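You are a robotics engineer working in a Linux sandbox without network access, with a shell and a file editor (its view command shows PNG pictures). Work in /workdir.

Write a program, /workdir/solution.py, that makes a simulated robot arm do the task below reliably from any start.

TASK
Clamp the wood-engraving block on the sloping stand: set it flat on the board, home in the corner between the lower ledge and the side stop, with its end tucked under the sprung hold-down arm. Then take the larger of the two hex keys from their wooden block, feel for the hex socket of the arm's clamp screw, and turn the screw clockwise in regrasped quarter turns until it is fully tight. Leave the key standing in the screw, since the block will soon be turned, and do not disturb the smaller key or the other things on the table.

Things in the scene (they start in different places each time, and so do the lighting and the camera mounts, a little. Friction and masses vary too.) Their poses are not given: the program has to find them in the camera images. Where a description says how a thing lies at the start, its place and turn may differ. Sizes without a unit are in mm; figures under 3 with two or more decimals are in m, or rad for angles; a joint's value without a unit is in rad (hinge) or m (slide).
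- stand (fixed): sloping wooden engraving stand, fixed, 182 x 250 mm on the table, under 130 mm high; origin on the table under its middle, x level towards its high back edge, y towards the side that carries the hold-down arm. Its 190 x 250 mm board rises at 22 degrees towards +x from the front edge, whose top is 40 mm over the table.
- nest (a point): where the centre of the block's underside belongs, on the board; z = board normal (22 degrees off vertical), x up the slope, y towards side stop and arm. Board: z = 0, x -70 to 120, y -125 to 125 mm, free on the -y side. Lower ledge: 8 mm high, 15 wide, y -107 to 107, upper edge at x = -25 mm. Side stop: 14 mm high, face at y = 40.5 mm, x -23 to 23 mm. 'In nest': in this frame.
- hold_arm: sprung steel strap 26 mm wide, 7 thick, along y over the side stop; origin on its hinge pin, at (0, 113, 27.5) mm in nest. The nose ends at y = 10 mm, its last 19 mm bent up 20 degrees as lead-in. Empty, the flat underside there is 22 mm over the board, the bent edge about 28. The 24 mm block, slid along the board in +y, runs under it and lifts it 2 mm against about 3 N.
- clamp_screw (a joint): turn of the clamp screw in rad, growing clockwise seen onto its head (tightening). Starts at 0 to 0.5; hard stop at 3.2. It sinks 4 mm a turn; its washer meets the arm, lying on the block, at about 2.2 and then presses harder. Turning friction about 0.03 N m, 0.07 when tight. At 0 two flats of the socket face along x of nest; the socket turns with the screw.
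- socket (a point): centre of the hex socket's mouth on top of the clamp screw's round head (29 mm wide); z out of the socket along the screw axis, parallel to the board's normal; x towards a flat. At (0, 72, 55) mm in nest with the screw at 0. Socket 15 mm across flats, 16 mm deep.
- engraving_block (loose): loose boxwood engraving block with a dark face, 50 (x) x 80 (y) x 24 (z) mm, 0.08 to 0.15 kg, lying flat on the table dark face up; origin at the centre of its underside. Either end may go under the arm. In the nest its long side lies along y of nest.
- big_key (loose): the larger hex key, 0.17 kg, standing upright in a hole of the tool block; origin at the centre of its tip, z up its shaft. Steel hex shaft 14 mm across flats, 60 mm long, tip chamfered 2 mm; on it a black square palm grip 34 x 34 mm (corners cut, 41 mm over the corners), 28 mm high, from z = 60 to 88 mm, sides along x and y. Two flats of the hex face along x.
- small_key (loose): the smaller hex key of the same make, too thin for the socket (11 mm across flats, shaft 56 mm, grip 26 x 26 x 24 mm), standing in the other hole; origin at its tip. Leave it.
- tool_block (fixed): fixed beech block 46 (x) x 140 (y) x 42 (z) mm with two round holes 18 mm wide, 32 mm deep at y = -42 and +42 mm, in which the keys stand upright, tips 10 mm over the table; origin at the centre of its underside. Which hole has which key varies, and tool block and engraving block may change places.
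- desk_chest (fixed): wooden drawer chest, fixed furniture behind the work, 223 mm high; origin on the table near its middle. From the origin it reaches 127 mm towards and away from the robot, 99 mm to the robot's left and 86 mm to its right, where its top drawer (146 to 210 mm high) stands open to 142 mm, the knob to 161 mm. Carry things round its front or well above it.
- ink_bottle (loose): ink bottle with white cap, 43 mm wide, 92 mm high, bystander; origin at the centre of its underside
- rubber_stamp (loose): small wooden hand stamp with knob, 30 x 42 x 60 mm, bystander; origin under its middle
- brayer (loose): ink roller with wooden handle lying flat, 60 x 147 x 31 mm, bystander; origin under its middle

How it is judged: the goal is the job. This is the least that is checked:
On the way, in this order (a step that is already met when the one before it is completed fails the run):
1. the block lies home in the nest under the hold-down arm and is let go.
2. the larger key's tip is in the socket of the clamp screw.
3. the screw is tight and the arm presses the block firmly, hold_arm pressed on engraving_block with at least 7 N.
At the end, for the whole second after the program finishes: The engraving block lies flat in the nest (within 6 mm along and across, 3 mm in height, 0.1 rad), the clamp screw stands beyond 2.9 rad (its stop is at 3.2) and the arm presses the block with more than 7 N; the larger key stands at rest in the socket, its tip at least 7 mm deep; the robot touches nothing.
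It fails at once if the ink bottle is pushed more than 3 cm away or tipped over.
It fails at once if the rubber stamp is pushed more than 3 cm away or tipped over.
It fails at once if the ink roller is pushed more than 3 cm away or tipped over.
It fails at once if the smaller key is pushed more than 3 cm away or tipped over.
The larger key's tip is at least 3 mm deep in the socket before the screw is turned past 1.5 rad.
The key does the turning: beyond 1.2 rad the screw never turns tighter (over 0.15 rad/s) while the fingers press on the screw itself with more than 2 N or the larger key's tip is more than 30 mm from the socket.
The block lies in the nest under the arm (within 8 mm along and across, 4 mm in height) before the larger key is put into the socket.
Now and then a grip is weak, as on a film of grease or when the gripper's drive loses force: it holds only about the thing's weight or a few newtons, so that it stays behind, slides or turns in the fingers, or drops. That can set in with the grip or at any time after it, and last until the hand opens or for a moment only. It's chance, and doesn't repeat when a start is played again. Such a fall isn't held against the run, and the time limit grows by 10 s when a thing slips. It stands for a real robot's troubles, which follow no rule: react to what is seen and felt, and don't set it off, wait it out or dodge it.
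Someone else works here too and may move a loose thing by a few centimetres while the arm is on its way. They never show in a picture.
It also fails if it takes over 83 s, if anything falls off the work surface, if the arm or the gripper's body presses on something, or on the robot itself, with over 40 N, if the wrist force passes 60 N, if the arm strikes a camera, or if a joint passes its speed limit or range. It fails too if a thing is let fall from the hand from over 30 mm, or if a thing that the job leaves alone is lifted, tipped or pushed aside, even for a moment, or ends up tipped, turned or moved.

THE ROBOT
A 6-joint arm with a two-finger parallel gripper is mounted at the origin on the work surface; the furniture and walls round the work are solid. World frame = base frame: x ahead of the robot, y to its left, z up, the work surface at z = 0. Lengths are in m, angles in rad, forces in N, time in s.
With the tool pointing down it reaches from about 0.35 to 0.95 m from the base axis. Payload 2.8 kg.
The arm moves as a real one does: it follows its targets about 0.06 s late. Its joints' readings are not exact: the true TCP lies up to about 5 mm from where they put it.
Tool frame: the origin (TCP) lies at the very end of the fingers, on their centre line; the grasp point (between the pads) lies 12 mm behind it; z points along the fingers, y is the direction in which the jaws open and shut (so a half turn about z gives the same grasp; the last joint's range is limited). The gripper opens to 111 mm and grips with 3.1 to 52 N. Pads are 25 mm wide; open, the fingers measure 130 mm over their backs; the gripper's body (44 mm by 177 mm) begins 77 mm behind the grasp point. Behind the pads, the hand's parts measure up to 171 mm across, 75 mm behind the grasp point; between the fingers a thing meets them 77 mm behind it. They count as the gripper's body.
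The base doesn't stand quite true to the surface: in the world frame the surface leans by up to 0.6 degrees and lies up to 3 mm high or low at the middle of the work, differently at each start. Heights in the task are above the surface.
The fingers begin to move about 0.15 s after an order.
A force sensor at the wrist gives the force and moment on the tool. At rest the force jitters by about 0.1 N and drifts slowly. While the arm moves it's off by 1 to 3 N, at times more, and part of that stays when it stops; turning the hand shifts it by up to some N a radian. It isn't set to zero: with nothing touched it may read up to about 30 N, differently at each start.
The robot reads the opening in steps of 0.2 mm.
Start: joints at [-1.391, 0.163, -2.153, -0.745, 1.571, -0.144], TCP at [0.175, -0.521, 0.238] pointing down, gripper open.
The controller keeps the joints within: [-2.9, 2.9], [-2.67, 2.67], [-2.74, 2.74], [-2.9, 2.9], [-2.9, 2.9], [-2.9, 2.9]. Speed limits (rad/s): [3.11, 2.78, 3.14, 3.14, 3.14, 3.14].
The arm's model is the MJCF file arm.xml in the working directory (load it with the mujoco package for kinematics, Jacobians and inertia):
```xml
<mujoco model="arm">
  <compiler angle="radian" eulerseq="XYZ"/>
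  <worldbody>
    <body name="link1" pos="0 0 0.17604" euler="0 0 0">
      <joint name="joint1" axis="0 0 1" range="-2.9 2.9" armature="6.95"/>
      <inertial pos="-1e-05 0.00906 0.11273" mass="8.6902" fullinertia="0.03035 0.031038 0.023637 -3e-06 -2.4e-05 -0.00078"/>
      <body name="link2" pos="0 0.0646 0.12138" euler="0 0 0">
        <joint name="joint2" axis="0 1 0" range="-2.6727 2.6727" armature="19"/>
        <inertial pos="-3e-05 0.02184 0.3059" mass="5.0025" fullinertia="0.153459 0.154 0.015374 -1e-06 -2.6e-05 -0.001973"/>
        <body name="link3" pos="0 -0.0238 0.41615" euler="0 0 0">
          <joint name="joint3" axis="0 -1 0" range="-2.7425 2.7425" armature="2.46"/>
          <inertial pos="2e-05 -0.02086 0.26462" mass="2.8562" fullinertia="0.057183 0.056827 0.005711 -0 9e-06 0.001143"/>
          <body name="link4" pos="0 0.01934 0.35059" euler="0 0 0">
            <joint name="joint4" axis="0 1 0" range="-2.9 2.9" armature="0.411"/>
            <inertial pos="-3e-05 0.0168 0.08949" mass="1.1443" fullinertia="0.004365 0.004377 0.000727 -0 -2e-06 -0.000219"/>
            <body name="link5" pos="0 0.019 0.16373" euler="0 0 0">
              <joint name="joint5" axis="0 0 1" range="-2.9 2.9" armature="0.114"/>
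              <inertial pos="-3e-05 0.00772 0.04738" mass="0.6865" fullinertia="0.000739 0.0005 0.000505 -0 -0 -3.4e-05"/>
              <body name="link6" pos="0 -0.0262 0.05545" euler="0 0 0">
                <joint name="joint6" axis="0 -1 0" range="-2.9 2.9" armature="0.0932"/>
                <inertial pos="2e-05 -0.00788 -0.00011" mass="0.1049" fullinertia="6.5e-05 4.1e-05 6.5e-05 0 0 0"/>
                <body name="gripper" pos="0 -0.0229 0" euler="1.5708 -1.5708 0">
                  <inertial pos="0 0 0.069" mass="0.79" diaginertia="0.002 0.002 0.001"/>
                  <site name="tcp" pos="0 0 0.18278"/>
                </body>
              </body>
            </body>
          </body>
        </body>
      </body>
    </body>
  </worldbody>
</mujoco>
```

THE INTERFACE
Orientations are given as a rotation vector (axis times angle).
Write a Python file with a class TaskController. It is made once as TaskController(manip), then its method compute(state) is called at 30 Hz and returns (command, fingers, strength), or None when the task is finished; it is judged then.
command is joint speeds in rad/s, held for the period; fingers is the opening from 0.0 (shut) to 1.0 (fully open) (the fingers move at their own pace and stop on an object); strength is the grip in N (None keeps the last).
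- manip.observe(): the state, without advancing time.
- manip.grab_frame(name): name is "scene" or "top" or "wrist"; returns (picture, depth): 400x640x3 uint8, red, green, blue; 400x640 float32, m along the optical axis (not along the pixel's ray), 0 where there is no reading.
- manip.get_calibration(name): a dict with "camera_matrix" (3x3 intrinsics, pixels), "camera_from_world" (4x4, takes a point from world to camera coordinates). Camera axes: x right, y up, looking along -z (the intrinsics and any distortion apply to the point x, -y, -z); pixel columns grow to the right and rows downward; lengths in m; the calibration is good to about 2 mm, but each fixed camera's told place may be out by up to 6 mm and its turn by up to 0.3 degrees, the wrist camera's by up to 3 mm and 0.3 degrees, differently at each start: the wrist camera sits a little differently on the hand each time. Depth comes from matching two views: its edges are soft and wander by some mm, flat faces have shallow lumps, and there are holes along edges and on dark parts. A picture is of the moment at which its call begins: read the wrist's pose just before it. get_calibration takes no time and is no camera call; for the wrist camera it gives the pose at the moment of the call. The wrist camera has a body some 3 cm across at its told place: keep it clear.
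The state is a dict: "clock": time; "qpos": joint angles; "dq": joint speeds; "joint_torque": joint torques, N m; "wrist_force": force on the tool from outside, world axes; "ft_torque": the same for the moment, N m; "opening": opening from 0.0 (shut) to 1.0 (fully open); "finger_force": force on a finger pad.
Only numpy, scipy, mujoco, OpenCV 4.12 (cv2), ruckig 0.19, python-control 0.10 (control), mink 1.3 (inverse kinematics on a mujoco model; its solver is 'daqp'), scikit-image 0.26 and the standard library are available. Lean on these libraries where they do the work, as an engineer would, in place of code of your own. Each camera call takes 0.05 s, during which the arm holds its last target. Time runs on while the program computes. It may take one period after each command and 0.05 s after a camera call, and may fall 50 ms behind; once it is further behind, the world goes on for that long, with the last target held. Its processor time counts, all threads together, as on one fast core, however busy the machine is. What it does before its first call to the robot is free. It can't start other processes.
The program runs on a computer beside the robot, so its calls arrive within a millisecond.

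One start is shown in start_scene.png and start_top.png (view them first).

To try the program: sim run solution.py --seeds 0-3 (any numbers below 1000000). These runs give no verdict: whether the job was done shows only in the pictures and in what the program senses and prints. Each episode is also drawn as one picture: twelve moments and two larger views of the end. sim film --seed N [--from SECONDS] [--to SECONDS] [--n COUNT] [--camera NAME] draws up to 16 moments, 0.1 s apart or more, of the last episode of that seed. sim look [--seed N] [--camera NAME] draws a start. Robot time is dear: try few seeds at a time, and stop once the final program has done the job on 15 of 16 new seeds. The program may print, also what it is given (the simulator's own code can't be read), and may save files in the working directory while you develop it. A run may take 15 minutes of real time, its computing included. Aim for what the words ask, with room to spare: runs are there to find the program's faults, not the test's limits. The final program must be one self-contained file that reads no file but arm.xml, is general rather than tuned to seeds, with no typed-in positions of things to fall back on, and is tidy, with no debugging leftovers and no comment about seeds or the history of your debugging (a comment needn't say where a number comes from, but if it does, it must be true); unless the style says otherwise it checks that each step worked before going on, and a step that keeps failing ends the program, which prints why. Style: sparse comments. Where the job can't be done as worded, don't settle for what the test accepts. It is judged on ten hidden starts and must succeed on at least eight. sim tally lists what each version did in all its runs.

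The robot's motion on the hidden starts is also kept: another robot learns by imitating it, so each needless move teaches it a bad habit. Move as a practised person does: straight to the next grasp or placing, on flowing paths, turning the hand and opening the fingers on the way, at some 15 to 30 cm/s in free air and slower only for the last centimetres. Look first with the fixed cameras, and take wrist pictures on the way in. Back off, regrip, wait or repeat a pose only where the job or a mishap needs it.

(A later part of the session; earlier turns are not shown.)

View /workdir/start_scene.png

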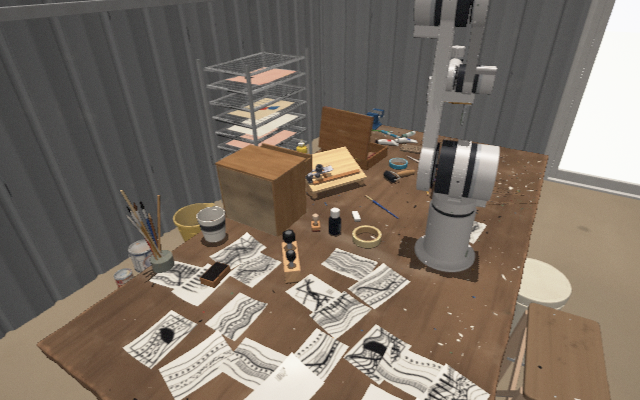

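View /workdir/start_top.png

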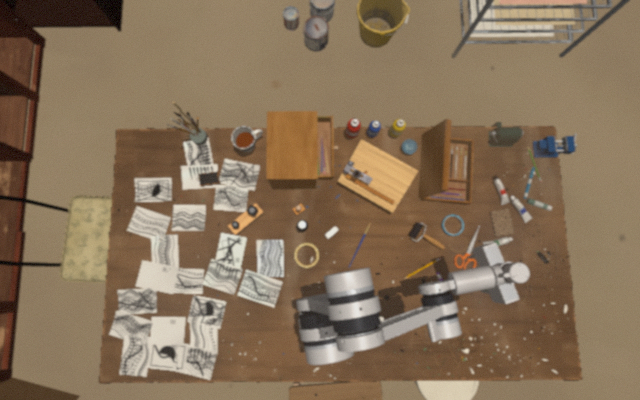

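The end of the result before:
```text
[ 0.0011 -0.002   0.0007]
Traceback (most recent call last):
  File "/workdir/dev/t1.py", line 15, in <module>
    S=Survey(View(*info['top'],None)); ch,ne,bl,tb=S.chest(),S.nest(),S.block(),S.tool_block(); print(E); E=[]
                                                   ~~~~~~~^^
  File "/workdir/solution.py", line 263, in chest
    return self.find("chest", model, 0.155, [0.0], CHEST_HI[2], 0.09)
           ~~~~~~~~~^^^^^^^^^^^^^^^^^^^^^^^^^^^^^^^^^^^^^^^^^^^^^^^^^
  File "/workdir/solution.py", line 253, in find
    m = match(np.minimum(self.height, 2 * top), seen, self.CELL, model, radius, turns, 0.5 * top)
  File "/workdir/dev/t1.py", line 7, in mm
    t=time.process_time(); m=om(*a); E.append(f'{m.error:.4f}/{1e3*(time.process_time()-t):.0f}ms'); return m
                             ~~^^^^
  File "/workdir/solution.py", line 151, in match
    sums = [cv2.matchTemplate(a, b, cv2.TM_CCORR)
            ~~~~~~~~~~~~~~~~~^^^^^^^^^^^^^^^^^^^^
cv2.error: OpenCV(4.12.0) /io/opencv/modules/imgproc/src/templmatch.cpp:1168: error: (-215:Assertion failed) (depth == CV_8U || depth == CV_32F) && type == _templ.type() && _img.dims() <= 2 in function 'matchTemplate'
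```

```bash
cd /workdir; sed -i 's/cv2.matchTemplate(a, b, cv2.TM_CCORR)/cv2.matchTemplate(a, b.astype(np.float32), cv2.TM_CCORR)/; s/t, w = (a.astype(np.float32) for a in model(c \* X + s \* Y, c \* Y - s \* X))/t, w = model(c * X + s * Y, c * Y - s * X)/' solution.py; OMP_NUM_THREADS=1 python dev/t1.py
```

```text
[ 0.0011 -0.002   0.0007]
['0.0370/4ms', '0.0096/115ms', '0.0045/35ms', '0.0131/41ms']
coarse [0.642  0.1087 0.    ] [ 0.4916 -0.1886  0.0662] -0.4837883040985694 [0.552  0.4057 0.    ] 0.18697541986831126 [0.3311 0.3236 0.    ] 0.7549762270844808
block_mov [0.5491 0.4126 0.0085] 0.06037636733078219 ['0.1989/6ms', '0.2403/17ms']
block [0.5496 0.4125 0.0084] 0.07007135994269682 ['0.2049/6ms', '0.2736/16ms']
block_low [0.5497 0.4125 0.0084] 0.0747708280180975 ['0.2176/6ms', '0.2636/16ms']
key [0.3561 0.2974 0.0164] -0.7148240912636852 ['0.3306/3ms', '0.3160/12ms']
nest [ 0.4965 -0.1829  0.0696] -0.536605946218445 [-0.3247  0.1884  0.9269] 0.43633231299858233 ['0.2448/31ms', '0.1914/1ms', '0.2245/31ms']
socket [ 0.4985 -0.1812  0.07  ] -0.5307523195689376 [-0.3244  0.1864  0.9274] 0.43633231299858233 ['0.3180/32ms', '0.2017/1ms', '0.2961/29ms']
socket2 [ 0.497  -0.1821  0.0696] -0.5400286338246264 [-0.3274  0.1906  0.9254] 0.3669505258613547 ['0.2096/33ms', '0.1984/1ms', '0.3035/31ms']
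[-0.0007 -0.0012  0.0009]
['0.0361/4ms', '0.0104/119ms', '0.0039/38ms', '0.0145/43ms']
coarse [0.6344 0.1029 0.    ] [ 0.4815 -0.2322  0.0662] -0.26734691665633553 [0.5672 0.3811 0.    ] 0.6919954732356718 [0.3564 0.2601 0.    ] 0.3799675555029103
block_mov [0.5579 0.4145 0.0031] 0.680687997313143 ['0.1570/6ms', '0.2522/17ms']
block [0.5578 0.4147 0.003 ] 0.6787860292225585 ['0.1690/6ms', '0.2581/18ms']
block_low [0.5575 0.4146 0.0031] 0.6722444638649714 ['0.1806/6ms', '0.2392/18ms']
key [0.3434 0.3094 0.0096] 0.05563987773293923 ['0.2890/4ms', '0.3117/12ms']
nest [ 0.4857 -0.2251  0.0652] -0.2839895457980931 [-0.3729  0.1072  0.9216] 0.45861553579758796 ['0.2341/30ms', '0.2515/1ms', '0.2765/30ms']
socket [ 0.4865 -0.2234  0.0655] -0.29270685755360043 [-0.3731  0.1053  0.9218] 0.43633231299858233 ['0.3061/31ms', '0.1980/1ms', '0.3107/29ms']
socket2 [ 0.4864 -0.2241  0.0655] -0.2835936458479372 [-0.3772  0.1062  0.92  ] 0.43633231299858233 ['0.2336/31ms', '0.1954/1ms', '0.2842/27ms']
[0.0007 0.0009 0.0002]
['0.0389/4ms', '0.0113/106ms', '0.0049/36ms', '0.0134/45ms']
coarse [0.6339 0.1158 0.    ] [ 0.5498 -0.1578  0.0662] -0.08736371183234705 [0.5811 0.3885 0.    ] 0.5181579148977549 [0.3962 0.3007 0.    ] 0.5415799556958633
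block_mov [0.5843 0.3853 0.0018] 0.523782847982117 ['0.1636/6ms', '0.2339/17ms']
block [0.584  0.3856 0.0018] 0.5308667588296739 ['0.1474/6ms', '0.2513/18ms']
block_low [0.5838 0.3855 0.0019] 0.5214890751713226 ['0.1538/6ms', '0.2062/19ms']
key [0.3793 0.3307 0.0127] 0.17964408945079693 ['0.3174/4ms', '0.3283/14ms']
nest [ 0.5583 -0.1559  0.0673] -0.11677345237586632 [-0.371   0.0493  0.9273] 0.35501227169372096 ['0.2112/32ms', '0.1900/1ms', '0.2306/29ms']
socket [ 0.5591 -0.1541  0.0677] -0.11594100447179158 [-0.3714  0.0474  0.9273] 0.3813109419452464 ['0.2554/31ms', '0.2017/1ms', '0.3279/29ms']
socket2 [ 0.5594 -0.1544  0.0678] -0.11500114219962021 [-0.373   0.0469  0.9267] 0.43633231299858233 ['0.2341/29ms', '0.1894/0ms', '0.2680/26ms']
[ 0.0018 -0.0016 -0.0009]
['0.0371/4ms', '0.0102/110ms', '0.0045/37ms', '0.0147/51ms']
coarse [0.6418 0.1116 0.    ] [ 0.4688 -0.1822  0.0662] -0.48331932308358416 [0.563  0.4128 0.    ] 0.21809243140527837 [0.3149 0.3145 0.    ] 0.2346592690954161
block_mov [0.5734 0.4076 0.0064] 0.2204787874737895 ['0.2059/6ms', '0.2757/17ms']
block [0.5734 0.4077 0.0062] 0.22168003761663152 ['0.2108/6ms', '0.2737/18ms']
block_low [0.5726 0.4076 0.0062] 0.22326817870902788 ['0.2040/6ms', '0.2475/17ms']
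key [0.3211 0.2804 0.0132] -0.8983375051473124 ['0.2982/3ms', '0.3075/13ms']
nest [ 0.4685 -0.1825  0.0665] -0.5077420030992452 [-0.3384  0.1788  0.9238] 0.3911169091383784 ['0.2254/33ms', '0.2276/1ms', '0.2453/30ms']
socket [ 0.4697 -0.1804  0.0666] -0.5073033530307028 [-0.3374  0.1761  0.9247] 0.4330206328468271 ['0.2652/30ms', '0.2165/0ms', '0.3195/27ms']
socket2 [ 0.4688 -0.1805  0.0659] -0.5044487656110529 [-0.3383  0.1729  0.925 ] 0.450012351241054 ['0.2315/32ms', '0.2161/0ms', '0.3082/27ms']
```

```bash
cd /workdir; cat > dev/t2.py <<'E'
import os,sys,pickle,glob,time; os.chdir('/workdir'); sys.path.insert(0,'.')
from solution import *
def rgb(v,f,half,cell):
    n=int(half/cell); x,y=np.mgrid[-n:n+1,-n:n+1]*cell
    u,w=v.pixels(f.out(np.stack([x,y,0*x],-1))); return cv2.remap(v.colour,u.astype('f4'),w.astype('f4'),cv2.INTER_CUBIC)[...,::-1]
def hm(v,f,half,cell,lo=-.015,hi=.004):
    h,s=v.heights(f,half,half,cell); return cv2.applyColorMap((np.clip((h-lo)/(hi-lo),0,1)*s*255).astype('u1'),cv2.COLORMAP_TURBO)
def outline(im,fn,cell):
    n=im.shape[0]//2; x,y=np.mgrid[-n:n+1,-n:n+1]*cell; im=im.copy(); im[np.abs(fn(x,y))<cell*.6]=(255,255,255); return im
if __name__=='__main__':
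  arm=Arm(); rows=[]
  for k in range(4):
    log,pics,info=pickle.load(open(f'data/fly_{k}.pkl','rb'))
    P={p[0]:View(p[2],p[3],p[4],arm.hand(p[1]['qpos'])) for p in pics}
    S=Survey(View(*info['top'],None)); ne=S.nest(); r=[]
    for n in ('nest','socket','socket2'):
        b,s=see_nest(P[n],ne); f=see_socket(P[n],b.moved(0,.072,.055),.005); print(b.into(f.p))
        r+=[outline(g(P[n],f,.0195,.00013),screw_head,.00013) for g in (rgb,hm)]
    rows.append(np.hstack(r))
  cv2.imwrite('pics/a.png',np.vstack(rows))
E
python dev/t2.py
```

View /workdir/pics/a.png

```text
[-5.15966132e-05  7.20029380e-02  5.51597027e-02]
[6.76185470e-05 7.20069538e-02 5.50356961e-02]
[-1.51033491e-05  7.20525366e-02  5.50333802e-02]
[3.01198814e-05 7.20354454e-02 5.50555058e-02]
[1.22478575e-05 7.20209462e-02 5.50516741e-02]
[-7.04800487e-06  7.20069396e-02  5.49795231e-02]
[3.40161026e-06 7.20146776e-02 5.51703682e-02]
[-2.97007889e-05  7.20278874e-02  5.50096931e-02]
[2.31518149e-06 7.20026817e-02 5.51531414e-02]
[1.15582742e-05 7.20125370e-02 5.51418938e-02]
[-3.55247259e-06  7.19752820e-02  5.49876484e-02]
[-9.25709307e-06  7.19287688e-02  5.50293063e-02]
```

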